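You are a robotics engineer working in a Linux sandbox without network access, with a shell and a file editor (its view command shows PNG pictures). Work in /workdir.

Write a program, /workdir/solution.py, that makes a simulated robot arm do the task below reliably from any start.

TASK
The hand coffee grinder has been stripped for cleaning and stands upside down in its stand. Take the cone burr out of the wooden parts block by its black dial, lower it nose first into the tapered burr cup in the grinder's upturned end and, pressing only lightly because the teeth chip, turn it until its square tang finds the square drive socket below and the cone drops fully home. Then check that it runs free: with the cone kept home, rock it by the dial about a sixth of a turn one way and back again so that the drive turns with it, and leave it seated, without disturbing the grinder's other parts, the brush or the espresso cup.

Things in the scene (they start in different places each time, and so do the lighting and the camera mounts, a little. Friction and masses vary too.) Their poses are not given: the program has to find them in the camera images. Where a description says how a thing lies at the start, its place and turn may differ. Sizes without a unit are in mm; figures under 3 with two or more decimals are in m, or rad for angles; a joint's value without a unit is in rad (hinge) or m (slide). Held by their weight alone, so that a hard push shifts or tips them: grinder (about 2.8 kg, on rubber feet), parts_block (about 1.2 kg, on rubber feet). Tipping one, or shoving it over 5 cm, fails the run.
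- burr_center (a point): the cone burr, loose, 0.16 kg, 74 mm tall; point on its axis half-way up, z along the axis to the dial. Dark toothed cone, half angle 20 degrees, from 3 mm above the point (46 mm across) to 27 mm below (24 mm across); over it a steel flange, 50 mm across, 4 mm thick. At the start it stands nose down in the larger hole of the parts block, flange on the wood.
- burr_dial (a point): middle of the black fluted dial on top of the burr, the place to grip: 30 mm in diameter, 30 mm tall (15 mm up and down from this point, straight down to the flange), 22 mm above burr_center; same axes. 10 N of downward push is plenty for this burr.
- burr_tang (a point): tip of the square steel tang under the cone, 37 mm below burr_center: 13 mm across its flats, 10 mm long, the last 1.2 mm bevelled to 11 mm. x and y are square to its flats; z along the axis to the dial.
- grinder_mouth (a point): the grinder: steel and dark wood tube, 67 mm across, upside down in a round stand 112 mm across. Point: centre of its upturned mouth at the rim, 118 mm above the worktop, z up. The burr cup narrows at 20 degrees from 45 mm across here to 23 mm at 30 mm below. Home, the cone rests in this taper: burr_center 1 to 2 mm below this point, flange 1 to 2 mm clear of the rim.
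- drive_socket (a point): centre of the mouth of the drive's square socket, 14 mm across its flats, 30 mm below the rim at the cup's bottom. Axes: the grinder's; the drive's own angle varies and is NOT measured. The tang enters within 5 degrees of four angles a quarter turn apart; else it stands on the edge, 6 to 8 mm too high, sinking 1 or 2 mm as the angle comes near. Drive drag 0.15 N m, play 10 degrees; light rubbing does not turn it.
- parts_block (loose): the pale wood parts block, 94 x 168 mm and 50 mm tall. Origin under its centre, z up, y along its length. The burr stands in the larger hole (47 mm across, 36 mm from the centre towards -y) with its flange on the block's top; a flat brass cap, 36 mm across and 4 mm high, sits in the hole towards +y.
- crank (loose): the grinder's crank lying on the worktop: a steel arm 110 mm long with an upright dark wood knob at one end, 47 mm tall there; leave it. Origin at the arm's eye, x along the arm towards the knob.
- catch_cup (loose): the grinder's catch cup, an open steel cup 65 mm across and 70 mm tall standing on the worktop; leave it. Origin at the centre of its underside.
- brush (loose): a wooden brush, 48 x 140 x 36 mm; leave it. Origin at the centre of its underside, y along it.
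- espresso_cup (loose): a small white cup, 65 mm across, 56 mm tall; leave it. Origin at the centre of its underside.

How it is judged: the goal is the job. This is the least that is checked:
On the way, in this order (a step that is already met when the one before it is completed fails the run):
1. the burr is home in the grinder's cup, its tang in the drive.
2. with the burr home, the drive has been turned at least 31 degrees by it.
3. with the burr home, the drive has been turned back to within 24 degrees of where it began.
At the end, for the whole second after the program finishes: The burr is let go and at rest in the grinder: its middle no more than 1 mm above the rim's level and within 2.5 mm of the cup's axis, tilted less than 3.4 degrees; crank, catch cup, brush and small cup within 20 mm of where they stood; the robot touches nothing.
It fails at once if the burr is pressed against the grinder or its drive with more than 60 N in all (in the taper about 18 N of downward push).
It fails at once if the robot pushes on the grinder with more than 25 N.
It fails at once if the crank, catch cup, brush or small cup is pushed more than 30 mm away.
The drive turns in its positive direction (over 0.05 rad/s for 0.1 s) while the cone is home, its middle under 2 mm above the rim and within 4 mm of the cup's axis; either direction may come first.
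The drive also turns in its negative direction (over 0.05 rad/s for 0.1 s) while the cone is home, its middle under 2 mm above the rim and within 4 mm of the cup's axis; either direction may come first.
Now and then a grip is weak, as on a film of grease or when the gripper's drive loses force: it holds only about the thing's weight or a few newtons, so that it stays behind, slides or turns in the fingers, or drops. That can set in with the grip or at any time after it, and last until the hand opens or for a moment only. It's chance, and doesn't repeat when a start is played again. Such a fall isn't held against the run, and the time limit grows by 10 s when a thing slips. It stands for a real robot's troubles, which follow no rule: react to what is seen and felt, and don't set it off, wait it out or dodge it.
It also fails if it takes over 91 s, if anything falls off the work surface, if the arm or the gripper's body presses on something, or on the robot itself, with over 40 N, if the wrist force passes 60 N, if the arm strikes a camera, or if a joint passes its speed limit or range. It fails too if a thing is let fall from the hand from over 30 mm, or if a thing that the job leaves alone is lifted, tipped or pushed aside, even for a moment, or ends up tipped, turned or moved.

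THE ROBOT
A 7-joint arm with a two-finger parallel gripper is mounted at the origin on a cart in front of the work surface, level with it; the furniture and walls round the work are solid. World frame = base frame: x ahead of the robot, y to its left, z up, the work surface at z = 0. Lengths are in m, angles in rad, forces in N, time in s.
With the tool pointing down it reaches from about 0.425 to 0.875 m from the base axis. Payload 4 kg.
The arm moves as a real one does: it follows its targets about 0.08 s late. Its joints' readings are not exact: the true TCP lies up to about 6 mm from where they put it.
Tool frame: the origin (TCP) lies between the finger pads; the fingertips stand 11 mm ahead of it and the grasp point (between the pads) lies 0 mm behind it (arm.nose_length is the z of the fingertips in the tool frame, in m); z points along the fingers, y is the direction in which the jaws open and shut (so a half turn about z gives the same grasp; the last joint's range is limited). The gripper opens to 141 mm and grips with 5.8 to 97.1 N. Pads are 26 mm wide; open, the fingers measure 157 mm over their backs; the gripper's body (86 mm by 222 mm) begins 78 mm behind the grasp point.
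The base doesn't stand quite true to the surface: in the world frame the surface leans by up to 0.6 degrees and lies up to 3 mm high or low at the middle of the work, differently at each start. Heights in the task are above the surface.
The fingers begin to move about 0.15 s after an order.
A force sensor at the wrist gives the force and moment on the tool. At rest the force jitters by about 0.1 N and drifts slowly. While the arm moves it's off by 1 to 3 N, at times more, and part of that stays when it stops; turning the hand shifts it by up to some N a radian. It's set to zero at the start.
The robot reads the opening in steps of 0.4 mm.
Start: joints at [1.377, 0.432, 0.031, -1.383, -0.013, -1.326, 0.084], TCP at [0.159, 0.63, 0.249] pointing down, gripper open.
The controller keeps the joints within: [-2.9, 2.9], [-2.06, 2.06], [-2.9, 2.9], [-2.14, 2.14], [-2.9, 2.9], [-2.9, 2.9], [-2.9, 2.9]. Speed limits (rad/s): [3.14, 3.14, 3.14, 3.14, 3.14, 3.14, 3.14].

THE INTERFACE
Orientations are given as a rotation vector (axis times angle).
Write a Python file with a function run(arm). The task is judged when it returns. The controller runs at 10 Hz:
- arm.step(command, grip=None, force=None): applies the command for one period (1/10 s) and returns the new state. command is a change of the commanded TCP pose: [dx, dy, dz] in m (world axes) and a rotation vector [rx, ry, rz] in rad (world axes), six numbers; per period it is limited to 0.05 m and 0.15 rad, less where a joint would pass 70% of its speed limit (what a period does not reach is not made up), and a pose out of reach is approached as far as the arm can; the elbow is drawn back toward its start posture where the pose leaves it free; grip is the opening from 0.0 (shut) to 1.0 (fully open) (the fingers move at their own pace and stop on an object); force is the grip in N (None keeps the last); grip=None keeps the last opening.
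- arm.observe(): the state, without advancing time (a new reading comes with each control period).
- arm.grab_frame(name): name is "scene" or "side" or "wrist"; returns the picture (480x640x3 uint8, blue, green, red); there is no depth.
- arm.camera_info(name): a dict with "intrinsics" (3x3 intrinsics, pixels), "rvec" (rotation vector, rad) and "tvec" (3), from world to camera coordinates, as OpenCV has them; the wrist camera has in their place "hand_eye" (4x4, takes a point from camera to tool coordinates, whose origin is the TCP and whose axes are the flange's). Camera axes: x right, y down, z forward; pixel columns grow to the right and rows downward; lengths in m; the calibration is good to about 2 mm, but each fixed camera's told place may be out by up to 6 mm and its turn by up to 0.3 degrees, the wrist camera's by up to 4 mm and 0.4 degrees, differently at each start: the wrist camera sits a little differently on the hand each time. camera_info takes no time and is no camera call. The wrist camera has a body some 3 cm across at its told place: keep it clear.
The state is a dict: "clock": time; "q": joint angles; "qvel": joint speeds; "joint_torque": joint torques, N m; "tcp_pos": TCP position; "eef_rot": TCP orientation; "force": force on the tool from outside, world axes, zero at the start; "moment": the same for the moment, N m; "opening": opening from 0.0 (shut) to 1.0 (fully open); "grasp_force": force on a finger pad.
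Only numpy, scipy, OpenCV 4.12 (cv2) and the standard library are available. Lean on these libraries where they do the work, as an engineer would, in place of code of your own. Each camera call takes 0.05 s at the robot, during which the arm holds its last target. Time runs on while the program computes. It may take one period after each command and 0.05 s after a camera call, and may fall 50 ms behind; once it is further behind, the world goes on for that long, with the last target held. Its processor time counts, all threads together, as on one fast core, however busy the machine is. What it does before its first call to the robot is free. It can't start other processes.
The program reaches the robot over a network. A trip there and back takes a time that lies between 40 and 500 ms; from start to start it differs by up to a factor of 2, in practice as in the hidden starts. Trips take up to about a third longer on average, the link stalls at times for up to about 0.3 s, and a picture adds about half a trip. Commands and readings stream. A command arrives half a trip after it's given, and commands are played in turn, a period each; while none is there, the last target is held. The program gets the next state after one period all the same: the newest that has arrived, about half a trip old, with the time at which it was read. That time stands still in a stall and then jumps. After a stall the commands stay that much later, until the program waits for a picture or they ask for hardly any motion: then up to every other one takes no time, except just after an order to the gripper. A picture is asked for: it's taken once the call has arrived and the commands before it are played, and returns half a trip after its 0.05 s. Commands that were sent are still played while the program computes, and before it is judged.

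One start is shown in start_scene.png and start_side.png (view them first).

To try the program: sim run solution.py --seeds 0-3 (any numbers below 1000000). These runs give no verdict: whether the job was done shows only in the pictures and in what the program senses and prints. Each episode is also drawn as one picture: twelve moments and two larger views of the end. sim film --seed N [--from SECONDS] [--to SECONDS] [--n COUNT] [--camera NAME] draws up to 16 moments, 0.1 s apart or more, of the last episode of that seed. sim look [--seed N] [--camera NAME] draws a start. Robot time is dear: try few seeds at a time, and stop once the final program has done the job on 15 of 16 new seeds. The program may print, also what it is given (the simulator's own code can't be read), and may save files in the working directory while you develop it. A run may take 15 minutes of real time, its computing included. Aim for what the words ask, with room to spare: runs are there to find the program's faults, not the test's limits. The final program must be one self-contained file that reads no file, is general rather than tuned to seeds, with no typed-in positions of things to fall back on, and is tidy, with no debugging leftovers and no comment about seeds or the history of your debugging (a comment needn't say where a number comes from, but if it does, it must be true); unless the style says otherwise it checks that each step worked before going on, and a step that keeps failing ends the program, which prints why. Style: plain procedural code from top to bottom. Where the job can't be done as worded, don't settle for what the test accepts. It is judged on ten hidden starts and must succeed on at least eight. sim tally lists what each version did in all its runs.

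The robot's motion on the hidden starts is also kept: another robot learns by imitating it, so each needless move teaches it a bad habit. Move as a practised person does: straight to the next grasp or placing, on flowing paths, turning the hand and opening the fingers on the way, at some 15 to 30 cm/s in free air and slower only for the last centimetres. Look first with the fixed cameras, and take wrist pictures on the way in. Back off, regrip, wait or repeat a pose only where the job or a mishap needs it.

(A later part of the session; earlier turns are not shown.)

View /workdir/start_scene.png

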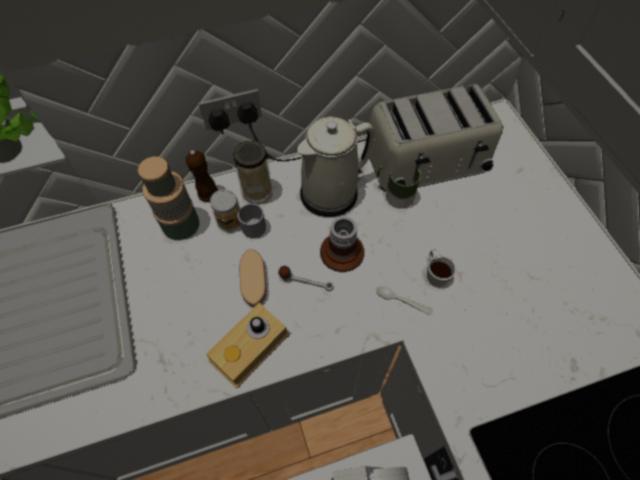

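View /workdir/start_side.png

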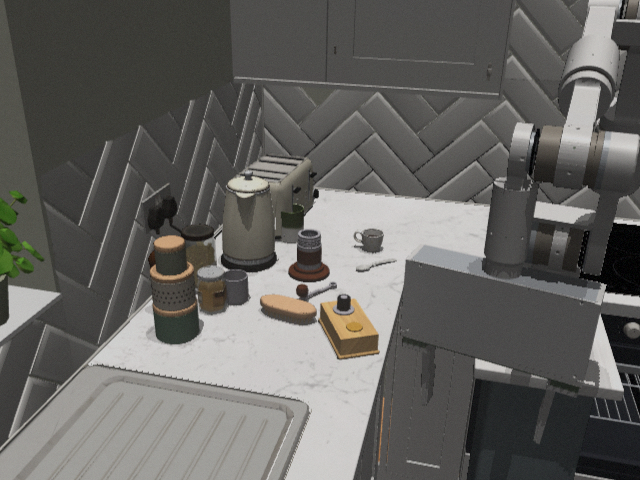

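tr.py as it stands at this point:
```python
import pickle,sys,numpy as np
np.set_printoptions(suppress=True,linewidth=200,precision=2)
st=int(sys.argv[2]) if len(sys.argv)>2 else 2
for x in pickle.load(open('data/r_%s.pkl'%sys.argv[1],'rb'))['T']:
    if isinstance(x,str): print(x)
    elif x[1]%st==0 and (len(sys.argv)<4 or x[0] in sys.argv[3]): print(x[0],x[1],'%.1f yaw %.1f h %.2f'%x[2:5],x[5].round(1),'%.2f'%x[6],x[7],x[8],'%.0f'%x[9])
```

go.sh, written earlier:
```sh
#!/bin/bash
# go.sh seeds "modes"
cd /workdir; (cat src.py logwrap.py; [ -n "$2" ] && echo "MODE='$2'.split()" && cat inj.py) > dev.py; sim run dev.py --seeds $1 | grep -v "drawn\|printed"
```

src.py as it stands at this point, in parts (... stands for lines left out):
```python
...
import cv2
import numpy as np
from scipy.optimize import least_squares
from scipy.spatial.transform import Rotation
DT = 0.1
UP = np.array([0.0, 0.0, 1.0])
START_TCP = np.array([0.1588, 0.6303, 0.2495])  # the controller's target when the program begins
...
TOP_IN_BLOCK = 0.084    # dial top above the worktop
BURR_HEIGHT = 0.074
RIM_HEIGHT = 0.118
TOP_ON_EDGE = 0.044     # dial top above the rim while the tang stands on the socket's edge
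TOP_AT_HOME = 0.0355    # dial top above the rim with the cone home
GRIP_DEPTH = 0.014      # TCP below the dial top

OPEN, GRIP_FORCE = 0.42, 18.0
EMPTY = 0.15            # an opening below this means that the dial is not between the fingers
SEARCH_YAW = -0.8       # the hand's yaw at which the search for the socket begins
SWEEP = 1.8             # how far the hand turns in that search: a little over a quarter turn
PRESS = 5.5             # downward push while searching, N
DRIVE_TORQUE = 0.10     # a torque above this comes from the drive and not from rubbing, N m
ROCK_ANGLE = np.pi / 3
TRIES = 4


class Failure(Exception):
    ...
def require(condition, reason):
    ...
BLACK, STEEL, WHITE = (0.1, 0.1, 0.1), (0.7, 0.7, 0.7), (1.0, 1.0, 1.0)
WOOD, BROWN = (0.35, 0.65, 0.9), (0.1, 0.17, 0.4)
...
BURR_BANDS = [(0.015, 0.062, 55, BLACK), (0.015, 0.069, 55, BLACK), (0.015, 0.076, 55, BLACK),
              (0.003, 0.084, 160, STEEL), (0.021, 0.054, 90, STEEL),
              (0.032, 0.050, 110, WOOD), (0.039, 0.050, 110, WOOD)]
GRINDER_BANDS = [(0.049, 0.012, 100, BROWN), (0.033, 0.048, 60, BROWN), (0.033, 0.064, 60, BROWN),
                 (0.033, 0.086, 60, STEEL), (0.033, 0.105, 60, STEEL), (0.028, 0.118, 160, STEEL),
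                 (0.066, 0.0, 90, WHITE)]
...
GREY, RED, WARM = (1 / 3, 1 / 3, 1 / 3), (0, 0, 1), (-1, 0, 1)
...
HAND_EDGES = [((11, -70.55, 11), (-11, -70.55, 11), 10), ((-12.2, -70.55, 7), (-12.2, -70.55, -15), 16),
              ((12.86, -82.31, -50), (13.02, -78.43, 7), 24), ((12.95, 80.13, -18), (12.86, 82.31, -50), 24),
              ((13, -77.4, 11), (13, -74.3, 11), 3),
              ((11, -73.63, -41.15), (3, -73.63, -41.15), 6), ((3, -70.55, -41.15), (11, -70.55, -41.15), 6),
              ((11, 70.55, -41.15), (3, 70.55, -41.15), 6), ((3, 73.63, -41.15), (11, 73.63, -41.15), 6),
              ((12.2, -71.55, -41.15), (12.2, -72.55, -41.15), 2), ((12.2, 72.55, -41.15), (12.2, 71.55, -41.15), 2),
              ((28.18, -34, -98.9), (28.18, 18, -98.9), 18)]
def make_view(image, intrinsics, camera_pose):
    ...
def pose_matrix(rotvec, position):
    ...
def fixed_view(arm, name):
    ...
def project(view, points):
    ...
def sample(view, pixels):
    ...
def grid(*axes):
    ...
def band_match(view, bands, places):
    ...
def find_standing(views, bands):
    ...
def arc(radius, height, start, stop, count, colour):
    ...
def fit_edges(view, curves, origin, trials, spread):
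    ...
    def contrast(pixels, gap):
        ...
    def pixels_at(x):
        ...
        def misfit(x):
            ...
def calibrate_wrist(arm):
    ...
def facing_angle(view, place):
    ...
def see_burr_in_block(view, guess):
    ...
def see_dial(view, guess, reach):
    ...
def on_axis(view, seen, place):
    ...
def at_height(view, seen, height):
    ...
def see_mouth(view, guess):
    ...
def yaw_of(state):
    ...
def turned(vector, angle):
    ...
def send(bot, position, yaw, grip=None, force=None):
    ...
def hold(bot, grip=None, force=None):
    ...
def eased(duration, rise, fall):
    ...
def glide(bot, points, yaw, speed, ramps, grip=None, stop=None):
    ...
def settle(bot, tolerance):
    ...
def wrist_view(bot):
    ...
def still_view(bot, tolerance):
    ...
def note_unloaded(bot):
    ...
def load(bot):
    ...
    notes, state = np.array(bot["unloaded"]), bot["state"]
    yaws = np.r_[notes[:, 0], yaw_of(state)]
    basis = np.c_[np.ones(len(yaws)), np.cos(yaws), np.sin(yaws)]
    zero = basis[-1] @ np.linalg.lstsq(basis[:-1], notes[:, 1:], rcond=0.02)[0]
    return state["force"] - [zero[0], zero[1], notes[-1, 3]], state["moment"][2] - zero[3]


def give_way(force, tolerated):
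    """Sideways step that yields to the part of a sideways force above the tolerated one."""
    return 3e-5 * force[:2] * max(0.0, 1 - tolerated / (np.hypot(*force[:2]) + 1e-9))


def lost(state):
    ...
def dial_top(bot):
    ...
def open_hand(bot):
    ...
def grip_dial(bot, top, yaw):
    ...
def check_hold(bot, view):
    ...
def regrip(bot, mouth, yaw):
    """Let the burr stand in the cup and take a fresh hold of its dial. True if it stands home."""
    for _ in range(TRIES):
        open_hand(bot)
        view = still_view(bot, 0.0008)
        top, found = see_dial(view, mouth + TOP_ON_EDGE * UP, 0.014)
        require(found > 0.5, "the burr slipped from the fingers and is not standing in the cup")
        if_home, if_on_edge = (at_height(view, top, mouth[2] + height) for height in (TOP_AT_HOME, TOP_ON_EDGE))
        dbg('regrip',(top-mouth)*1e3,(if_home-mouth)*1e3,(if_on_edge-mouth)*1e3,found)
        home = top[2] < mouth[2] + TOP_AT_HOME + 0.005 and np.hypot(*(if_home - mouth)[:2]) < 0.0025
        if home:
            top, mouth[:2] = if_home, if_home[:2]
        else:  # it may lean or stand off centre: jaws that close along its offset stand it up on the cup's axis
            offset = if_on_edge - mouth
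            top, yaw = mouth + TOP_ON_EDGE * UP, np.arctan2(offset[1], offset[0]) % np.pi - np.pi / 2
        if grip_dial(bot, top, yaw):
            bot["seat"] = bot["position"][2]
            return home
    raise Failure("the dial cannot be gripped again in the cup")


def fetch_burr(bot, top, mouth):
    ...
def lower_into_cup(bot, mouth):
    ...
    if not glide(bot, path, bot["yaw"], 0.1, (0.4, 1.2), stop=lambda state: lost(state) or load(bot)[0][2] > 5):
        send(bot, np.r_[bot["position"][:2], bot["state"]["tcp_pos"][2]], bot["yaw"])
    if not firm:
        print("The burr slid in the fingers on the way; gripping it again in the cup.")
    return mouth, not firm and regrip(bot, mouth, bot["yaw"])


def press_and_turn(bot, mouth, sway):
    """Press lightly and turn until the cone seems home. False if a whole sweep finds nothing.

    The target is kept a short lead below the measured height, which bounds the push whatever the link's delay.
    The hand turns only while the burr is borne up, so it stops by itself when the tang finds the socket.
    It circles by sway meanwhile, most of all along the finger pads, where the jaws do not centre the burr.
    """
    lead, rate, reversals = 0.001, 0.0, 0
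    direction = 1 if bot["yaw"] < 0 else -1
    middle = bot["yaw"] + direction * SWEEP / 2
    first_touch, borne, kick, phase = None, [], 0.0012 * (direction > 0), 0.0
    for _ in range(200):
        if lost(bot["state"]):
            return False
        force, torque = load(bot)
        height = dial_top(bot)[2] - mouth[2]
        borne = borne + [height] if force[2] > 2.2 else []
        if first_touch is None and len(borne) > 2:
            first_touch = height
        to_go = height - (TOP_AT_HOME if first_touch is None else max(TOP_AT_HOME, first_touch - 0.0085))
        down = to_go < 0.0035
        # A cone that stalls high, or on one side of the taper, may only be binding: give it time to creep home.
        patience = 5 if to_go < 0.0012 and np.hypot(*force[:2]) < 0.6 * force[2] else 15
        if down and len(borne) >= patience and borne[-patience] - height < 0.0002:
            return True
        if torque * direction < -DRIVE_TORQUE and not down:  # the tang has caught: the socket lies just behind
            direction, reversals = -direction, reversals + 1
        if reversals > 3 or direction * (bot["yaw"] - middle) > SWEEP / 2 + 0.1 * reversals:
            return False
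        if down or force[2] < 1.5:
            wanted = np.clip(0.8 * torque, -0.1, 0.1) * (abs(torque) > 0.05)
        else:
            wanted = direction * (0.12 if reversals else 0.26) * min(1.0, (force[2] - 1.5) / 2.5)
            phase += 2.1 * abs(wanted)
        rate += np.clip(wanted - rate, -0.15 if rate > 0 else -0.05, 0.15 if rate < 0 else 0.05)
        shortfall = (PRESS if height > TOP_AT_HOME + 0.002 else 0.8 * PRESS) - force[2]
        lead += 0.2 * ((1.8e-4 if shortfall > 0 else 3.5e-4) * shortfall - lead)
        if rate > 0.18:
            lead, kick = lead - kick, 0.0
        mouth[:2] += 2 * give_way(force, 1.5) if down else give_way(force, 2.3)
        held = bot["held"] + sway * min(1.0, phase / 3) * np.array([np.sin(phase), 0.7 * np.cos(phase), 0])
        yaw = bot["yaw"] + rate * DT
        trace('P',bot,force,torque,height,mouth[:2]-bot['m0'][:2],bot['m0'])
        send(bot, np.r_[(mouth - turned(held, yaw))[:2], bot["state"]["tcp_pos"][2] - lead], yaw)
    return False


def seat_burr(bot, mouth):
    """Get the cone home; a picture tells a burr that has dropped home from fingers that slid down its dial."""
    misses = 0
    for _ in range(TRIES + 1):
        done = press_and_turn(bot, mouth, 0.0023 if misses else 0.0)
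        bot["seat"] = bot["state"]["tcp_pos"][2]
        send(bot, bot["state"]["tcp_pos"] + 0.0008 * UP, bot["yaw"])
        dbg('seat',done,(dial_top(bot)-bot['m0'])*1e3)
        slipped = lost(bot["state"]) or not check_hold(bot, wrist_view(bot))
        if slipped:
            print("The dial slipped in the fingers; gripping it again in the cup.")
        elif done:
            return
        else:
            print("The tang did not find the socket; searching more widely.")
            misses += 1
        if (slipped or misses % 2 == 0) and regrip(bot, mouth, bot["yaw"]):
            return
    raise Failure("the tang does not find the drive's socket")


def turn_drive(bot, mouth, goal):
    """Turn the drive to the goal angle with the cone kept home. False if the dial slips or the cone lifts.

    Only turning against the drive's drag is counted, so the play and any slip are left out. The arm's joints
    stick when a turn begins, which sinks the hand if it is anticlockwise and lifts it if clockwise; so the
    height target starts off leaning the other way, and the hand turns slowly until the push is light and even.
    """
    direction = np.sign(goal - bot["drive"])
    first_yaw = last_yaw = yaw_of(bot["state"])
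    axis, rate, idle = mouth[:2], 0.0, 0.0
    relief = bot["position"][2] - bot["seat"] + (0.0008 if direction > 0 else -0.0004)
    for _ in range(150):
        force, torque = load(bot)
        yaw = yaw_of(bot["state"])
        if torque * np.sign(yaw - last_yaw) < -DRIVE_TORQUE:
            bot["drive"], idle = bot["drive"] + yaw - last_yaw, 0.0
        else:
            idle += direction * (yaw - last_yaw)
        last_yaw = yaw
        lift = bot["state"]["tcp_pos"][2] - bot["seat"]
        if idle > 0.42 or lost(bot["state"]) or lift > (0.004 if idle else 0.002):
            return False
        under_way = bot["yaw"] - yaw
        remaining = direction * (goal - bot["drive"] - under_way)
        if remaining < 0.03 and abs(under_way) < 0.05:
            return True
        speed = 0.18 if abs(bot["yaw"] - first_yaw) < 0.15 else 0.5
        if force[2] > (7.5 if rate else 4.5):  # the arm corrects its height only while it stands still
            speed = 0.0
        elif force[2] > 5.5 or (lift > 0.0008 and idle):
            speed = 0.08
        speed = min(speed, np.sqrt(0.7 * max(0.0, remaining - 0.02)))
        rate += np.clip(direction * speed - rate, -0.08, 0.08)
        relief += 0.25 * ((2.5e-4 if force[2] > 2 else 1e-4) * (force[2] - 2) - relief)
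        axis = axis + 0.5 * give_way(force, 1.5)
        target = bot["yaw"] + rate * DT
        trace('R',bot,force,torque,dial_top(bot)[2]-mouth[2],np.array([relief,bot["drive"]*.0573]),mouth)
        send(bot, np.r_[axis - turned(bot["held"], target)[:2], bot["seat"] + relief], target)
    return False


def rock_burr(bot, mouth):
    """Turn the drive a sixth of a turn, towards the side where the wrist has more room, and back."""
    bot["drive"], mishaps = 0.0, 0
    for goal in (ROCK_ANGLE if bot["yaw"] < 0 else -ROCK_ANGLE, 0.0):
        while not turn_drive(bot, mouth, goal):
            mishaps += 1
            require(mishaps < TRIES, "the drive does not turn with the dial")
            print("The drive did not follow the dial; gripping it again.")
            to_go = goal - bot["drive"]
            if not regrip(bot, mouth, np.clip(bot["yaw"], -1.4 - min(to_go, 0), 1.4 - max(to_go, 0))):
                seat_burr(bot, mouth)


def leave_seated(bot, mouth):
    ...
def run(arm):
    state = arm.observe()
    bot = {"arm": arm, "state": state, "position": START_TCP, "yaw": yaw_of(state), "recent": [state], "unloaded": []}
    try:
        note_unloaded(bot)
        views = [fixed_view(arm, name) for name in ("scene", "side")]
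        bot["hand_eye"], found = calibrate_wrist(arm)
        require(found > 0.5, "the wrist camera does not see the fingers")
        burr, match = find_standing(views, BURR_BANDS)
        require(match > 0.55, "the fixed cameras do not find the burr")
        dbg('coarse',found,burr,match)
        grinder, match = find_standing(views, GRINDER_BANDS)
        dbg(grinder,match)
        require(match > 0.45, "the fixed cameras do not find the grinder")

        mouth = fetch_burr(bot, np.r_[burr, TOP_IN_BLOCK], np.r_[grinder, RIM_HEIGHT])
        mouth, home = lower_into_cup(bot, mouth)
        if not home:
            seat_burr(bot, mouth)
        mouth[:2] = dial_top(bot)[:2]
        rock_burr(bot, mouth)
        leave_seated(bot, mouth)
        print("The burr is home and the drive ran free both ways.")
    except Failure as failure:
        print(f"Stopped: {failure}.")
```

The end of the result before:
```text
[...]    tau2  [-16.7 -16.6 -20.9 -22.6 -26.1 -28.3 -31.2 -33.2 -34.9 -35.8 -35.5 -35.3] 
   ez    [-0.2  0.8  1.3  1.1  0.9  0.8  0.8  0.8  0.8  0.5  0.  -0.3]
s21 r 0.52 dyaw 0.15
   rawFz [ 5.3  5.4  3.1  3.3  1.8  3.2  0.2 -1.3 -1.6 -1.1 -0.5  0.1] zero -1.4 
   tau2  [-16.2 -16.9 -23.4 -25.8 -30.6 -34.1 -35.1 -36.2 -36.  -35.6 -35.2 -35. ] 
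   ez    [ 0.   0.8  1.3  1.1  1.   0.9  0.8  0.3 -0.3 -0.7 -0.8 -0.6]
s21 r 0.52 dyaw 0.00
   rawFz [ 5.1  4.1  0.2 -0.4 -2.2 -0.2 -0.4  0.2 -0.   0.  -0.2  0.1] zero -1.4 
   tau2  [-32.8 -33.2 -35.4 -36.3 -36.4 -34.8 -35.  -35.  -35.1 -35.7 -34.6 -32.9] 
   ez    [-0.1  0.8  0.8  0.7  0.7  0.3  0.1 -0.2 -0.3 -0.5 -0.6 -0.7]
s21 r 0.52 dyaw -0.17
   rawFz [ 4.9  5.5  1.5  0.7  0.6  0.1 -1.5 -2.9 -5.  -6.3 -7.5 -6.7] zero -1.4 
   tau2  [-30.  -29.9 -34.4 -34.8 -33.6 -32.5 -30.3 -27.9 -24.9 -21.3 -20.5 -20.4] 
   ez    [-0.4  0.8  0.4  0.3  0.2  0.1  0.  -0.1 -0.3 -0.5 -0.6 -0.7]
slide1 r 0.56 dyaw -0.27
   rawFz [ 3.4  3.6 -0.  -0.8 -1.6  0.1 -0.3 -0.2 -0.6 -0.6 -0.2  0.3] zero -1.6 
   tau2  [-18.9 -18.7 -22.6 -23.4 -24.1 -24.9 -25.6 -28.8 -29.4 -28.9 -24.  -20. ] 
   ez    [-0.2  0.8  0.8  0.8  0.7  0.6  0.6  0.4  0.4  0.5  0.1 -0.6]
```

```bash
cd /workdir && python - <<'E'
s=open('src.py').read()
def rep(a,b):
    global s
    assert s.count(a)==1,a
    s=s.replace(a,b)
def between(a,b,new):
    global s
    i=s.index(a);j=s.index(b);s=s[:i]+new+s[j:]
between('def give_way','def lost','''def give_way(bot, force, tolerated):
    """Sideways step that yields to a sideways force above the tolerated one, unless the arm has yet to follow."""
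    size = np.hypot(*force[:2])
    lag = (bot["position"] - bot["state"]["tcp_pos"])[:2]
    if size < tolerated or lag @ force[:2] > 0.0008 * size:
        return np.zeros(2)
    return 3e-5 * force[:2] * (1 - tolerated / size)


''')
rep("2 * give_way(force, 1.5) if down else give_way(force, 2.3)","1.5 * give_way(bot, force, 1.5) if down else give_way(bot, force, 2.3)")
rep('''(PRESS if height > TOP_AT_HOME + 0.002 else 0.8 * PRESS) - force[2]''','''(SEAT_PUSH if down else SEARCH_PUSH) - force[2]''')
rep("1.8e-4 if shortfall","1.9e-4 if shortfall")
rep("PRESS = 5.5             # downward push while searching, N","SEARCH_PUSH, SEAT_PUSH = 5.5, 4.0   # downward, N")
rep('''bot["seat"] = bot["position"][2]''','''bot["seat"] = bot["state"]["tcp_pos"][2]''')
between('def turn_drive','def rock_burr','''def ease_off(bot):
    """Take the push off the cone. Under a firm push the joints stick, and the target has to rise further."""
    rise = 0.001
    for _ in range(15):
        push = load(bot)[0][2]
        if push < 2.5:
            return
        rise = rise + 0.0003 if push > 6.5 else 0.001
        trace('R',bot,*load(bot),dial_top(bot)[2]-bot['m0'][2],np.array([rise,bot["drive"]*.0573]),bot['m0'])
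        send(bot, np.r_[bot["position"][:2], bot["seat"] + rise], bot["yaw"])


def turn_drive(bot, mouth, goal):
    """Turn the drive to the goal angle with the cone kept home. False if the dial slips or the cone lifts.

    Only turning against the drive's drag is counted, so the play and any slip are left out. The arm's joints
    stick when a turn begins, which sinks the hand if it is anticlockwise and lifts it if clockwise; so the
    height target starts off biased the other way, and the hand turns slowly until the push is light and even.
    """
    direction = np.sign(goal - bot["drive"])
    if direction > 0:
        ease_off(bot)
    first_yaw = last_yaw = yaw_of(bot["state"])
    axis, rate, idle = mouth[:2], 0.0, 0.0
    relief, bias = 0.0, 0.0008 if direction > 0 else -0.0002
    for _ in range(150):
        force, torque = load(bot)
        yaw = yaw_of(bot["state"])
        if torque * np.sign(yaw - last_yaw) < -DRIVE_TORQUE:
            bot["drive"], idle = bot["drive"] + yaw - last_yaw, 0.0
        else:
            idle += direction * (yaw - last_yaw)
        last_yaw = yaw
        lift = bot["state"]["tcp_pos"][2] - bot["seat"]
        if idle > 0.42 or lost(bot["state"]) or lift > (0.004 if idle else 0.002):
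            return False
        under_way = bot["yaw"] - yaw
        remaining = direction * (goal - bot["drive"] - under_way)
        if remaining < 0.03 and abs(under_way) < 0.05:
            return True
        speed = 0.18 if abs(bot["yaw"] - first_yaw) < 0.15 else 0.5
        if force[2] > 5.5 or (lift > 0.0008 and idle):
            speed = 0.08
        speed = min(speed, np.sqrt(0.7 * max(0.0, remaining - 0.02)))
        rate += np.clip(direction * speed - rate, -0.06, 0.06)
        relief += 0.25 * ((2.5e-4 if force[2] > 2 else 1e-4) * (force[2] - 2) - relief)
        bias = min(bias + 0.0002, 0.002) if force[2] > 7.5 else 0.85 * min(bias, 0.0008)
        axis = axis + 0.5 * give_way(bot, force, 1.5)
        target = bot["yaw"] + rate * DT
        trace('R',bot,force,torque,dial_top(bot)[2]-mouth[2],np.array([relief+bias,bot["drive"]*.0573]),mouth)
        send(bot, np.r_[axis - turned(bot["held"], target)[:2], bot["seat"] + relief + bias], target)
    return False


''')
open('src.py','w').write(s)
E
sed -i 's/range(150):\n        force/X/' src.py; ./go.sh 23 "lat turn"; python tr.py 49413 3 R | cut -c1-110
```

```text
seed 23: ran (35.88 s, 0.2 s of it while the program computed)
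  peaks (forces smoothed over 0.04 s; joint_speed as a share of its limit): {'wrist_N': 7.51, 'joint_speed': 0.2}
    [0.7 k0] coarse 0.74 [0.5  0.07] 0.95
    [0.8 k0] [ 0.61 -0.19] 0.85
    [4.5 k35] burr [492.71  68.55  82.72] 0.91
    [9.8 k84] INJECT lat
    [9.8 k84] mouth [ 599.1  -191.54  115.33] 1.00 [-3.61  4.91 -1.39]
    [9.8 k84] 
    [9.8 k84] raw [ 0.12  0.03 -0.2 ]
    [9.8 k84] hold True -0.36 0.98
    [20.6 k192] seat True [-0.76  1.45 37.51]
    [20.9 k192] raw [-0.08  0.08 -0.1 ]
    [20.9 k192] hold True 0.13 1.00
    [23.0 k213] INJECT turn
    The drive did not follow the dial; gripping it again.
    [25.4 k235] regrip [-0.31  0.12 36.45] [-0.71 -0.06 35.5 ] [ 2.89  1.55 44.  ] 1.00
    [34.5 k324] end 0.10 -1.48 1.00
    The burr is home and the drive ran free both ways.
    P dur 9.0 yaw -46..-48 maxFz 8.5 maxlat 4.3 maxM 0.16 h 37.5..47.9 touch [45.2]
    R dur 11.8 yaw -48..-21 maxFz 5.6 maxlat 4.1 maxM 0.28 h 35.4..38.0 touch [35.4]
    rock load est 39 drive 0..59 end 4
    log 49413 q4 -1.94
1 run
[0.7 k0] coarse 0.74 [0.5  0.07] 0.95
[0.8 k0] [ 0.61 -0.19] 0.85
[4.5 k35] burr [492.71  68.55  82.72] 0.91
[9.8 k84] INJECT lat
[9.8 k84] mouth [ 599.1  -191.54  115.33] 1.00 [-3.61  4.91 -1.39]
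[9.8 k84] 
[9.8 k84] raw [ 0.12  0.03 -0.2 ]
[9.8 k84] hold True -0.36 0.98
[20.6 k192] seat True [-0.76  1.45 37.51]
[20.9 k192] raw [-0.08  0.08 -0.1 ]
[20.9 k192] hold True 0.13 1.00
R 192 20.9 yaw -48.1 h 37.58 [ 2.8 -0.7  2.4] -0.00 [0.71 0.  ] [0. 0.] 18
R 195 21.2 yaw -47.7 h 37.69 [ 3.5 -1.   1. ] -0.04 [0.39 0.  ] [-0.09  0.1 ] 18
R 198 21.5 yaw -44.8 h 37.98 [ 1.8  0.2 -0.1] -0.04 [0.14 0.  ] [-0.02  0.13] 18
R 201 21.8 yaw -41.8 h 37.96 [ 2.4 -0.2  0.7] -0.15 [0.01 2.07] [-0.12  0.17] 18
R 204 22.1 yaw -38.6 h 37.90 [ 1.  -0.1  2.7] -0.15 [0.07 5.19] [-0.01  0.08] 18
R 207 22.4 yaw -33.4 h 37.87 [1.3 0.9 3.4] -0.15 [ 0.27 10.44] [0.05 0.07] 18
R 210 22.7 yaw -25.4 h 37.88 [0.2 0.3 3.2] -0.14 [ 0.27 18.43] [-0.02  0.13] 18
R 213 23.0 yaw -16.8 h 37.87 [0.7 1.1 2.9] -0.14 [ 0.25 27.02] [-0.05  0.17] 18
[23.0 k213] INJECT turn
R 216 23.3 yaw -8.1 h 37.82 [ 0.5 -1.2  2.8] 0.01 [ 0.25 32.75] [-0.2   0.09] 0
R 219 23.6 yaw 0.4 h 37.51 [0.  0.2 2.4] 0.00 [ 0.18 32.75] [-0.68 -0.49] 0
R 222 23.9 yaw 8.8 h 37.43 [ 0.2 -0.6  2. ] -0.00 [ 0.07 32.75] [-0.8  -0.59] 0
[25.4 k235] regrip [-0.31  0.12 36.45] [-0.71 -0.06 35.5 ] [ 2.89  1.55 44.  ] 1.00
R 249 26.8 yaw 20.2 h 35.50 [-0.2 -0.6  2.5] 0.00 [ 0.71 32.75] [ 0. -0.] 18
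R 252 27.1 yaw 20.4 h 35.57 [-0.2 -0.6 -0.4] -0.04 [ 0.29 32.75] [ 0.02 -0.  ] 18
R 255 27.4 yaw 23.2 h 35.58 [-0.5 -0.9 -0.7] -0.15 [ 0.05 34.72] [ 0.04 -0.03] 18
R 258 27.7 yaw 26.5 h 35.55 [-0.  -0.8  0.9] -0.17 [-0.02 38.04] [ 0.06 -0.06] 18
R 261 28.0 yaw 29.6 h 35.54 [-0.2 -1.2  1.1] -0.20 [-0.04 41.09] [ 0.06 -0.11] 18
R 264 28.3 yaw 34.7 h 35.43 [-1.  -0.1  5.6] -0.24 [ 0.4 46.2] [ 0.11 -0.17] 18
R 267 28.6 yaw 40.8 h 35.47 [-0.8 -0.7  3.4] -0.22 [ 0.45 52.31] [ 0.12 -0.21] 18
R 270 28.9 yaw 45.0 h 35.53 [-0.4 -1.3  2. ] -0.22 [ 0.22 56.53] [ 0.1 -0.2] 18
R 273 29.2 yaw 47.2 h 35.53 [-0.1 -1.   1. ] -0.21 [-0.17 58.69] [ 0.11 -0.21] 18
R 276 29.5 yaw 45.6 h 35.71 [ 3.2 -2.5 -4.3] 0.03 [-0.32 58.69] [-0.15 -0.18] 18
R 279 29.8 yaw 42.2 h 36.02 [-0.2 -1.5  1.1] 0.00 [-0.24 58.69] [-0.02 -0.  ] 18
R 282 30.1 yaw 39.0 h 35.51 [-0.7 -1.4  1.9] 0.06 [-0.12 58.69] [ 0.07 -0.15] 18
R 285 30.4 yaw 35.4 h 35.50 [-0.7 -1.7  2.8] 0.07 [ 0.02 58.69] [ 0.06 -0.14] 18
R 288 30.7 yaw 29.2 h 35.52 [-0.7 -2.4  2.1] 0.26 [ 0.07 54.28] [ 0.03 -0.12] 18
R 291 31.0 yaw 20.8 h 35.51 [-0.8 -2.5  1.8] 0.23 [ 0.04 45.85] [ 0.03 -0.06] 18
R 294 31.3 yaw 12.2 h 35.53 [-0.7 -1.5  2. ] 0.26 [ 0.06 37.27] [0.02 0.  ] 18
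R 297 31.6 yaw 3.8 h 35.52 [-0.7 -1.8  1.9] 0.21 [ 0.04 28.9 ] [0.05 0.07] 18
R 300 31.9 yaw -5.0 h 35.53 [-0.8 -2.2  1.7] 0.20 [ 0.03 20.1 ] [0.07 0.13] 18
R 303 32.2 yaw -12.5 h 35.54 [-0.7 -0.9  2.9] 0.23 [ 0.14 12.52] [0.1  0.19] 18
R 306 32.5 yaw -18.3 h 35.56 [-0.7 -0.9  2.5] 0.24 [0.14 6.8 ] [0.12 0.24] 18
[34.5 k324] end 0.10 -1.48 1.00
```

```bash
cd /workdir && sed -i 's/        mouth\[:2\] = dial_top(bot)\[:2\]\n//' src.py && python - <<'E'
s=open('/workdir/src.py').read()
a='''        mouth[:2] = dial_top(bot)[:2]
'''
assert a in s
s=s.replace(a,'''        mouth = dial_top(bot) - TOP_AT_HOME * UP
''')
open('/workdir/src.py','w').write(s)
E
./go.sh 22 "lat"; ./go.sh 5
```

```text
seed 22: ran (37.84 s, 0.28 s of it while the program computed)
  peaks (forces smoothed over 0.04 s; joint_speed as a share of its limit): {'wrist_N': 9.3, 'joint_speed': 0.27}
    [0.8 k0] coarse 0.93 [0.43 0.17] 0.94
    [0.9 k0] [ 0.43 -0.12] 0.79
    [4.2 k31] burr [429.53 166.59  78.27] 1.00
    [9.4 k81] INJECT lat
    [9.4 k81] mouth [ 432.15 -123.15  112.62] 1.00 [ 2.62 -4.74  0.35]
    [9.4 k81] 
    [9.4 k81] raw [ 0.03 -0.28  0.8 ]
    [9.4 k81] hold True 0.34 1.00
    [20.1 k188] seat False [-0.1   0.03 43.66]
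    [20.4 k188] raw [0.18 0.48 0.83]
    [20.4 k188] hold True -0.27 1.00
    The tang did not find the socket; searching more widely.
    [27.3 k258] seat True [ 0.12  2.19 38.45]
    [27.6 k258] raw [0.73 0.21 1.23]
    [27.6 k258] hold True -0.39 1.00
    [36.5 k345] end 0.34 -5.00 1.00
    The burr is home and the drive ran free both ways.
    P dur 16.0 yaw -46..19 maxFz 10.8 maxlat 8.5 maxM 0.18 h 38.4..47.9 touch [43.7]
    R dur 7.2 yaw 19..29 maxFz 4.4 maxlat 6.9 maxM 0.18 h 35.3..35.8 touch [35.5]
    rock load est 32 drive -59..0 end -4
    log 69813 q4 -2.01
1 run
seed 5: ran (31.98 s, 0.26 s of it while the program computed)
  peaks (forces smoothed over 0.04 s; joint_speed as a share of its limit): {'wrist_N': 5.47, 'joint_speed': 0.19}
    [0.8 k0] coarse 0.94 [0.49 0.09] 0.93
    [0.9 k0] [ 0.59 -0.21] 0.78
    [5.3 k40] burr [485.46  89.71  80.58] 0.99
    [10.5 k90] mouth [ 583.65 -216.34  110.51] 0.99 [-1.81 -1.06 -4.07]
    [10.5 k90] 
    [10.5 k90] raw [-0.64  0.59 -1.66]
    [10.5 k90] hold True 0.33 1.00
    [19.6 k181] seat True [-0.08  0.16 36.03]
    [19.9 k181] raw [-0.5   0.25 -1.34]
    [19.9 k181] hold True -0.06 1.00
    [30.6 k286] end -0.90 -3.48 1.00
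    The burr is home and the drive ran free both ways.
    P dur 7.2 yaw -46..-31 maxFz 6.3 maxlat 2.5 maxM 0.04 h 36.1..48.1 touch [43.4]
    R dur 8.9 yaw -31..-30 maxFz 5.7 maxlat 2.8 maxM 0.23 h 35.5..36.9 touch [36.0]
    rock load est 31 drive 0..59 end 4
    log 94970 q4 -1.95
1 run
```

```bash
cd /workdir && python tr.py 69813 2 | sed -n '62,115p' | cut -c1-110
```

```text
P 198 21.4 yaw 53.7 h 43.55 [-0.4  0.2  6.4] 0.03 [0. 0.] [-0.02  0.12] 18
P 200 21.6 yaw 51.0 h 43.61 [-0.5 -0.4  4.7] 0.03 [0. 0.] [0.11 0.36] 18
P 202 21.8 yaw 47.9 h 43.34 [-0.4 -0.4 10.8] 0.03 [0. 0.] [0.39 0.61] 18
P 204 21.9 yaw 45.0 h 43.33 [-1.1  0.8 10.7] 0.02 [0. 0.] [0.85 0.73] 18
P 206 22.1 yaw 42.1 h 43.43 [-0.8  1.6  9. ] 0.04 [0. 0.] [0.69 0.46] 18
P 208 22.4 yaw 39.2 h 43.52 [-0.2  1.9  7.2] 0.05 [0. 0.] [0.28 0.03] 18
P 210 22.6 yaw 36.2 h 43.60 [-0.2  1.3  6.3] 0.04 [0. 0.] [0.44 0.27] 18
P 212 22.8 yaw 33.1 h 43.71 [ 1.4 -0.7  2.8] 0.02 [0. 0.] [0.13 0.76] 18
P 214 22.9 yaw 30.2 h 43.18 [-0.3 -0.3  1.1] 0.01 [0. 0.] [-2.44  2.23] 18
P 216 23.1 yaw 29.5 h 43.07 [-0.6 -0.1 -0.3] 0.01 [0. 0.] [-1.05  1.96] 18
P 218 23.4 yaw 29.5 h 42.60 [-1.9  0.6  1.5] 0.01 [0. 0.] [-0.36  1.92] 18
P 220 23.6 yaw 29.2 h 41.99 [-3.6  1.7  1.3] 0.01 [-0.07  0.03] [0.11 2.15] 18
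P 222 23.8 yaw 29.2 h 41.15 [-4.5  2.9  2.4] -0.00 [-0.23  0.12] [0.41 2.3 ] 18
P 224 23.9 yaw 28.7 h 40.57 [-4.7  3.6  3.3] -0.00 [-0.41  0.26] [0.54 2.24] 18
P 226 24.1 yaw 27.4 h 40.08 [-5.4  5.2  4.5] 0.03 [-0.63  0.46] [0.49 2.02] 18
P 228 24.4 yaw 25.3 h 40.02 [-4.7  7.   1.3] 0.06 [-0.85  0.74] [0.3 1.7] 18
P 230 24.6 yaw 22.8 h 39.72 [-4.   6.3  3.2] 0.06 [-1.03  1.01] [-0.2   1.57] 18
P 232 24.8 yaw 21.3 h 39.46 [-3.6  4.6  3.3] 0.06 [-1.03  1.01] [-0.41  1.75] 18
P 234 24.9 yaw 19.4 h 39.32 [-3.1  3.4  4. ] 0.10 [-1.03  1.01] [-0.49  2.03] 18
P 236 25.1 yaw 17.2 h 39.31 [-3.   2.   2.8] 0.18 [-1.1   1.07] [-0.63  2.19] 18
P 238 25.4 yaw 15.8 h 39.29 [-2.   1.4  4.2] 0.17 [-1.12  1.07] [-0.71  2.24] 18
P 240 25.6 yaw 16.5 h 39.15 [-2.6  3.4  7.4] 0.10 [-1.17  1.13] [-0.54  2.18] 18
P 242 25.8 yaw 17.8 h 38.79 [-3.3  3.   6.1] 0.04 [-1.33  1.27] [-0.19  2.14] 18
P 244 25.9 yaw 19.0 h 38.49 [-3.5  2.6  4.6] 0.04 [-1.54  1.45] [-0.1   2.13] 18
P 246 26.1 yaw 19.1 h 38.45 [-3.7  2.4  4.3] 0.04 [-1.76  1.6 ] [0.08 2.22] 18
P 248 26.4 yaw 19.2 h 38.44 [-3.9  2.7  4.4] 0.03 [-2.    1.75] [0.12 2.24] 18
P 250 26.5 yaw 19.2 h 38.44 [-4.2  2.8  4.2] 0.03 [-2.25  1.92] [0.13 2.22] 18
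P 252 26.8 yaw 19.2 h 38.45 [-3.9  2.9  4.3] 0.03 [-2.5  2.1] [0.12 2.2 ] 18
P 254 26.9 yaw 19.2 h 38.45 [-4.3  3.1  4.3] 0.02 [-2.77  2.31] [0.12 2.19] 18
P 256 27.1 yaw 19.2 h 38.45 [-3.9  3.2  4.3] 0.04 [-2.77  2.31] [0.12 2.19] 18
[27.3 k258] seat True [ 0.12  2.19 38.45]
[27.6 k258] raw [0.73 0.21 1.23]
[27.6 k258] hold True -0.39 1.00
R 258 27.6 yaw 19.2 h 35.50 [-4.2  3.1  4.4] 0.03 [-0.02  0.  ] [0. 0.] 18
R 260 27.8 yaw 19.1 h 35.50 [-3.9  3.1  4.2] 0.04 [0.21 0.  ] [ 0. -0.] 18
R 262 28.0 yaw 18.1 h 35.53 [-3.5  1.1  2.6] 0.09 [0.22 0.  ] [0.11 0.22] 18
R 264 28.2 yaw 16.2 h 35.64 [-3.2  2.  -0.3] 0.17 [ 0.04 -1.92] [-0.25  0.09] 18
R 266 28.4 yaw 14.1 h 35.65 [-2.7  1.3 -0.4] 0.15 [-0.12 -4.05] [-0.38  0.04] 18
R 268 28.6 yaw 11.9 h 35.58 [-2.9  1.3  1.9] 0.16 [-0.09 -6.16] [-0.35 -0.01] 18
R 270 28.8 yaw 9.8 h 35.56 [-2.6  0.7  2.1] 0.16 [-0.05 -8.32] [-0.25 -0.04] 18
R 272 29.0 yaw 6.6 h 35.56 [-2.4  0.7  2.9] 0.17 [  0.06 -11.49] [-0.21 -0.1 ] 18
R 274 29.2 yaw 2.3 h 35.57 [-3.1  0.2  1.7] 0.17 [  0.06 -15.78] [-0.21 -0.21] 18
R 276 29.4 yaw -3.5 h 35.59 [-3.  -0.1  2. ] 0.16 [  0.03 -21.56] [-0.22 -0.35] 18
R 278 29.6 yaw -9.2 h 35.59 [-2.7  0.8  1.9] 0.18 [  0.01 -27.29] [-0.22 -0.51] 18
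R 280 29.8 yaw -14.9 h 35.59 [-3.2  1.   2.2] 0.16 [  0.01 -33.04] [-0.24 -0.7 ] 18
R 282 30.0 yaw -20.7 h 35.59 [-3.2  0.9  3.2] 0.17 [  0.1  -38.79] [-0.23 -0.9 ] 18
R 284 30.2 yaw -26.2 h 35.60 [-3.   0.5  3.1] 0.16 [  0.18 -44.28] [-0.27 -1.09] 18
R 286 30.4 yaw -30.9 h 35.62 [-3.5  0.1  2.8] 0.15 [  0.15 -48.97] [-0.34 -1.25] 18
R 288 30.6 yaw -34.7 h 35.62 [-2.8 -0.1  2.7] 0.16 [  0.16 -52.82] [-0.35 -1.39] 18
R 290 30.8 yaw -37.7 h 35.65 [-2.8 -0.2  1.9] 0.15 [  0.1  -55.85] [-0.6  -1.39] 18
R 292 31.0 yaw -39.8 h 35.67 [-2.  -0.5  1.4] 0.15 [  0.66 -57.95] [-0.76 -1.34] 18
R 294 31.2 yaw -40.8 h 35.70 [-2.1 -2.1  0.4] 0.13 [  0.43 -58.89] [-0.9  -1.02] 18
R 296 31.4 yaw -39.9 h 35.72 [-2.3 -1.8 -0.1] 0.06 [  0.19 -58.89] [-0.8  -0.92] 18
R 298 31.6 yaw -37.7 h 35.47 [-3.5 -2.6  3.4] 0.01 [  0.28 -58.89] [-0.24 -1.04] 18
```

```bash
cd /workdir && python - <<'E'
s=open('src.py').read()
def rep(a,b):
    global s
    assert s.count(a)==1,a
    s=s.replace(a,b)
def between(a,b,new):
    global s
    i=s.index(a);j=s.index(b);s=s[:i]+new+s[j:]
between('def press_and_turn','def ease_off','''def press_and_turn(bot, mouth, sway):
    """Press lightly and turn until the cone has dropped. Returns its height above home, or None if it has not.

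    The target is kept a short lead below the measured height, which bounds the push whatever the link's delay.
    The hand turns only while the burr is borne up, so it stops by itself when the tang finds the socket.
    It circles by sway meanwhile, most of all along the finger pads, where the jaws do not centre the burr.
    The mouth's place is corrected by what is felt.
    """
    direction = 1 if bot["yaw"] < 0 else -1
    middle = bot["yaw"] + direction * SWEEP / 2
    lead, rate, phase, reversals = 0.001, 0.0, 0.0, 0
    start_lift = 0.0012 if direction > 0 else 0.0  # the hand sinks as an anticlockwise turn begins
    first_touch, borne = None, []
    for _ in range(200):
        if lost(bot["state"]):
            return None
        force, torque = load(bot)
        height = dial_top(bot)[2] - mouth[2]
        borne = borne + [height] if force[2] > 2.2 else []
        if first_touch is None and len(borne) > 2:
            first_touch = height
        sunk = 0.0 if first_touch is None else first_touch - height
        above_home = min(height - TOP_AT_HOME, TOP_ON_EDGE - TOP_AT_HOME - sunk)
        down = above_home < 0.0035
        # A cone that stalls high, or on one side of the taper, may only be binding: give it time to creep home.
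        patience = 5 if above_home < 0.0012 and np.hypot(*force[:2]) < 0.6 * force[2] else 15
        if down and len(borne) >= patience and borne[-patience] - height < 0.0002:
            return above_home
        if torque * direction < -DRIVE_TORQUE and not down:  # the tang has caught: the socket lies just behind
            direction, reversals = -direction, reversals + 1
        if reversals > 3 or direction * (bot["yaw"] - middle) > SWEEP / 2 + 0.1 * reversals:
            return None

        if down or force[2] < 1.5:
            wanted = np.clip(0.8 * torque, -0.1, 0.1) * (abs(torque) > 0.05)
        else:
            wanted = direction * (0.12 if reversals else 0.26) * min(1.0, (force[2] - 1.5) / 2.5)
            phase += 2.1 * abs(wanted)
        rate += np.clip(wanted - rate, -0.15 if rate > 0 else -0.05, 0.15 if rate < 0 else 0.05)
        shortfall = (SEAT_PUSH if down else SEARCH_PUSH) - force[2]
        lead += 0.2 * ((1.9e-4 if shortfall > 0 else 3.5e-4) * shortfall - lead)
        if rate > 0.18:
            lead, start_lift = lead - start_lift, 0.0
        if sway and sunk > 0.001:  # the tang's bevel is in the socket: stay over it
            mouth[:2], sway = dial_top(bot)[:2], 0.0
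        mouth[:2] += 1.5 * give_way(bot, force, 1.5) if down else give_way(bot, force, 2.3)
        held = bot["held"] + sway * min(1.0, phase / 3) * np.array([np.sin(phase), 0.7 * np.cos(phase), 0])
        yaw = bot["yaw"] + rate * DT
        trace('P',bot,force,torque,height,mouth[:2]-bot['m0'][:2],bot['m0'])
        send(bot, np.r_[(mouth - turned(held, yaw))[:2], bot["state"]["tcp_pos"][2] - lead], yaw)
    return None


def seat_burr(bot, mouth):
    """Get the cone home; a picture tells a burr that has dropped home from fingers that slid down its dial."""
    misses = 0
    for _ in range(TRIES + 1):
        above_home = press_and_turn(bot, mouth, 0.0023 if misses else 0.0)
        bot["seat"] = bot["state"]["tcp_pos"][2]
        send(bot, bot["state"]["tcp_pos"] + 0.0008 * UP, bot["yaw"])
        dbg('seat',above_home and above_home*1e3,(dial_top(bot)-bot['m0'])*1e3)
        if lost(bot["state"]) or not check_hold(bot, wrist_view(bot)):
            print("The dial slipped in the fingers; gripping it again in the cup.")
        elif above_home is None:
            print("The tang did not find the socket; searching more widely.")
            misses += 1
            if misses % 2:  # a fresh grip only after every other miss
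                continue
        elif above_home > 0.0016:
            print("The cone binds short of home; letting it drop and gripping it again.")
        else:
            return
        if regrip(bot, mouth, bot["yaw"]):
            return
    raise Failure("the tang does not find the drive's socket")


''')
open('src.py','w').write(s)
E
./go.sh 22 "lat"; ./go.sh 25 "high"
```

```text
seed 22: ran (38.04 s, 0.18 s of it while the program computed)
  peaks (forces smoothed over 0.04 s; joint_speed as a share of its limit): {'wrist_N': 8.94, 'joint_speed': 0.27}
    [0.7 k0] coarse 0.93 [0.43 0.17] 0.94
    [0.8 k0] [ 0.43 -0.12] 0.79
    [4.1 k31] burr [429.51 166.57  78.18] 1.00
    [9.3 k81] INJECT lat
    [9.3 k81] mouth [ 432.16 -123.14  112.64] 1.00 [ 2.65 -4.71  0.46]
    [9.3 k81] 
    [9.3 k81] raw [ 0.21 -0.28  1.08]
    [9.3 k81] hold True 0.34 1.00
    [20.0 k188] seat None [-0.09  0.03 43.55]
    [20.2 k188] raw [0.23 0.58 1.05]
    [20.2 k188] hold True -0.31 1.00
    The tang did not find the socket; searching more widely.
    [27.2 k258] seat -0.03 [-1.36  2.33 35.47]
    [27.5 k258] raw [0.26 0.14 0.95]
    [27.5 k258] hold True 0.31 1.00
    [36.7 k348] end -0.59 -2.29 1.00
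    The burr is home and the drive ran free both ways.
    P dur 16.0 yaw -46..25 maxFz 10.6 maxlat 5.4 maxM 0.04 h 35.5..47.9 touch [43.6]
    R dur 7.4 yaw 25..32 maxFz 7.4 maxlat 2.7 maxM 0.22 h 35.5..36.2 touch [35.5]
    rock load est 41 drive -59..0 end -4
    log 69813 q4 -2.01
1 run
seed 25: ran (71.06 s, 0.19 s of it while the program computed)
  peaks (forces smoothed over 0.04 s; joint_speed as a share of its limit): {'wrist_N': 9.96, 'joint_speed': 0.28}
    [0.7 k0] coarse 0.93 [0.58 0.11] 0.93
    [0.8 k0] [ 0.56 -0.2 ] 0.79
    [4.6 k36] burr [576.07 108.13  79.72] 0.99
    [4.6 k36] INJECT high
    [9.5 k82] mouth [ 561.26 -198.04  112.97] 1.00 [ 0.19 -1.17 -0.75]
    [9.5 k82] 
    [9.5 k82] raw [-1.53  1.75 -8.15]
    [9.5 k82] hold False -3.09 0.98
    The burr slid in the fingers on the way; gripping it again in the cup.
    [12.4 k109] regrip [ 6.12 -6.62 45.39] [ 3.24 -3.91 35.5 ] [ 5.71 -6.24 44.  ] 1.00
    [22.7 k212] seat None [-0.09  0.23 43.58]
    [22.9 k212] raw [ 0.03 -0.68  0.07]
    [22.9 k212] hold True -1.24 0.97
    The tang did not find the socket; searching more widely.
    [32.2 k305] seat None [-0.52 -0.9  43.27]
    [32.4 k305] raw [0.43 0.51 1.5 ]
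    [32.4 k305] hold True 0.04 0.90
    The tang did not find the socket; searching more widely.
    [33.7 k315] regrip [ 7.36  6.77 45.02] [ 4.64  4.13 35.5 ] [ 7.07  6.49 44.  ] 0.97
    [46.1 k439] seat None [ 1.32  0.07 43.13]
    [46.4 k439] raw [-0.29  0.65  0.94]
    [46.4 k439] hold True 0.09 0.95
    The tang did not find the socket; searching more widely.
    [56.4 k539] seat None [-0.59  0.41 43.54]
    [56.8 k539] raw [ 0.51 -0.44  1.84]
    [56.8 k539] hold True 0.41 0.93
    The tang did not find the socket; searching more widely.
    [57.7 k545] regrip [ 6.96 -4.6  45.49] [ 4.1  -1.53 35.5 ] [ 6.53 -4.14 44.  ] 0.93
    [69.3 k661] seat None [-0.3  -0.57 43.31]
    [69.7 k661] raw [ 0.07 -0.36  1.1 ]
    [69.7 k661] hold True 0.44 0.98
    The tang did not find the socket; searching more widely.
    Stopped: the tang does not find the drive's socket.
    P dur 53.7 yaw 42..-41 maxFz 10.9 maxlat 4.3 maxM 0.04 h 42.4..44.1 touch [43.9]
    log 54153 q4 -1.73
1 run
```

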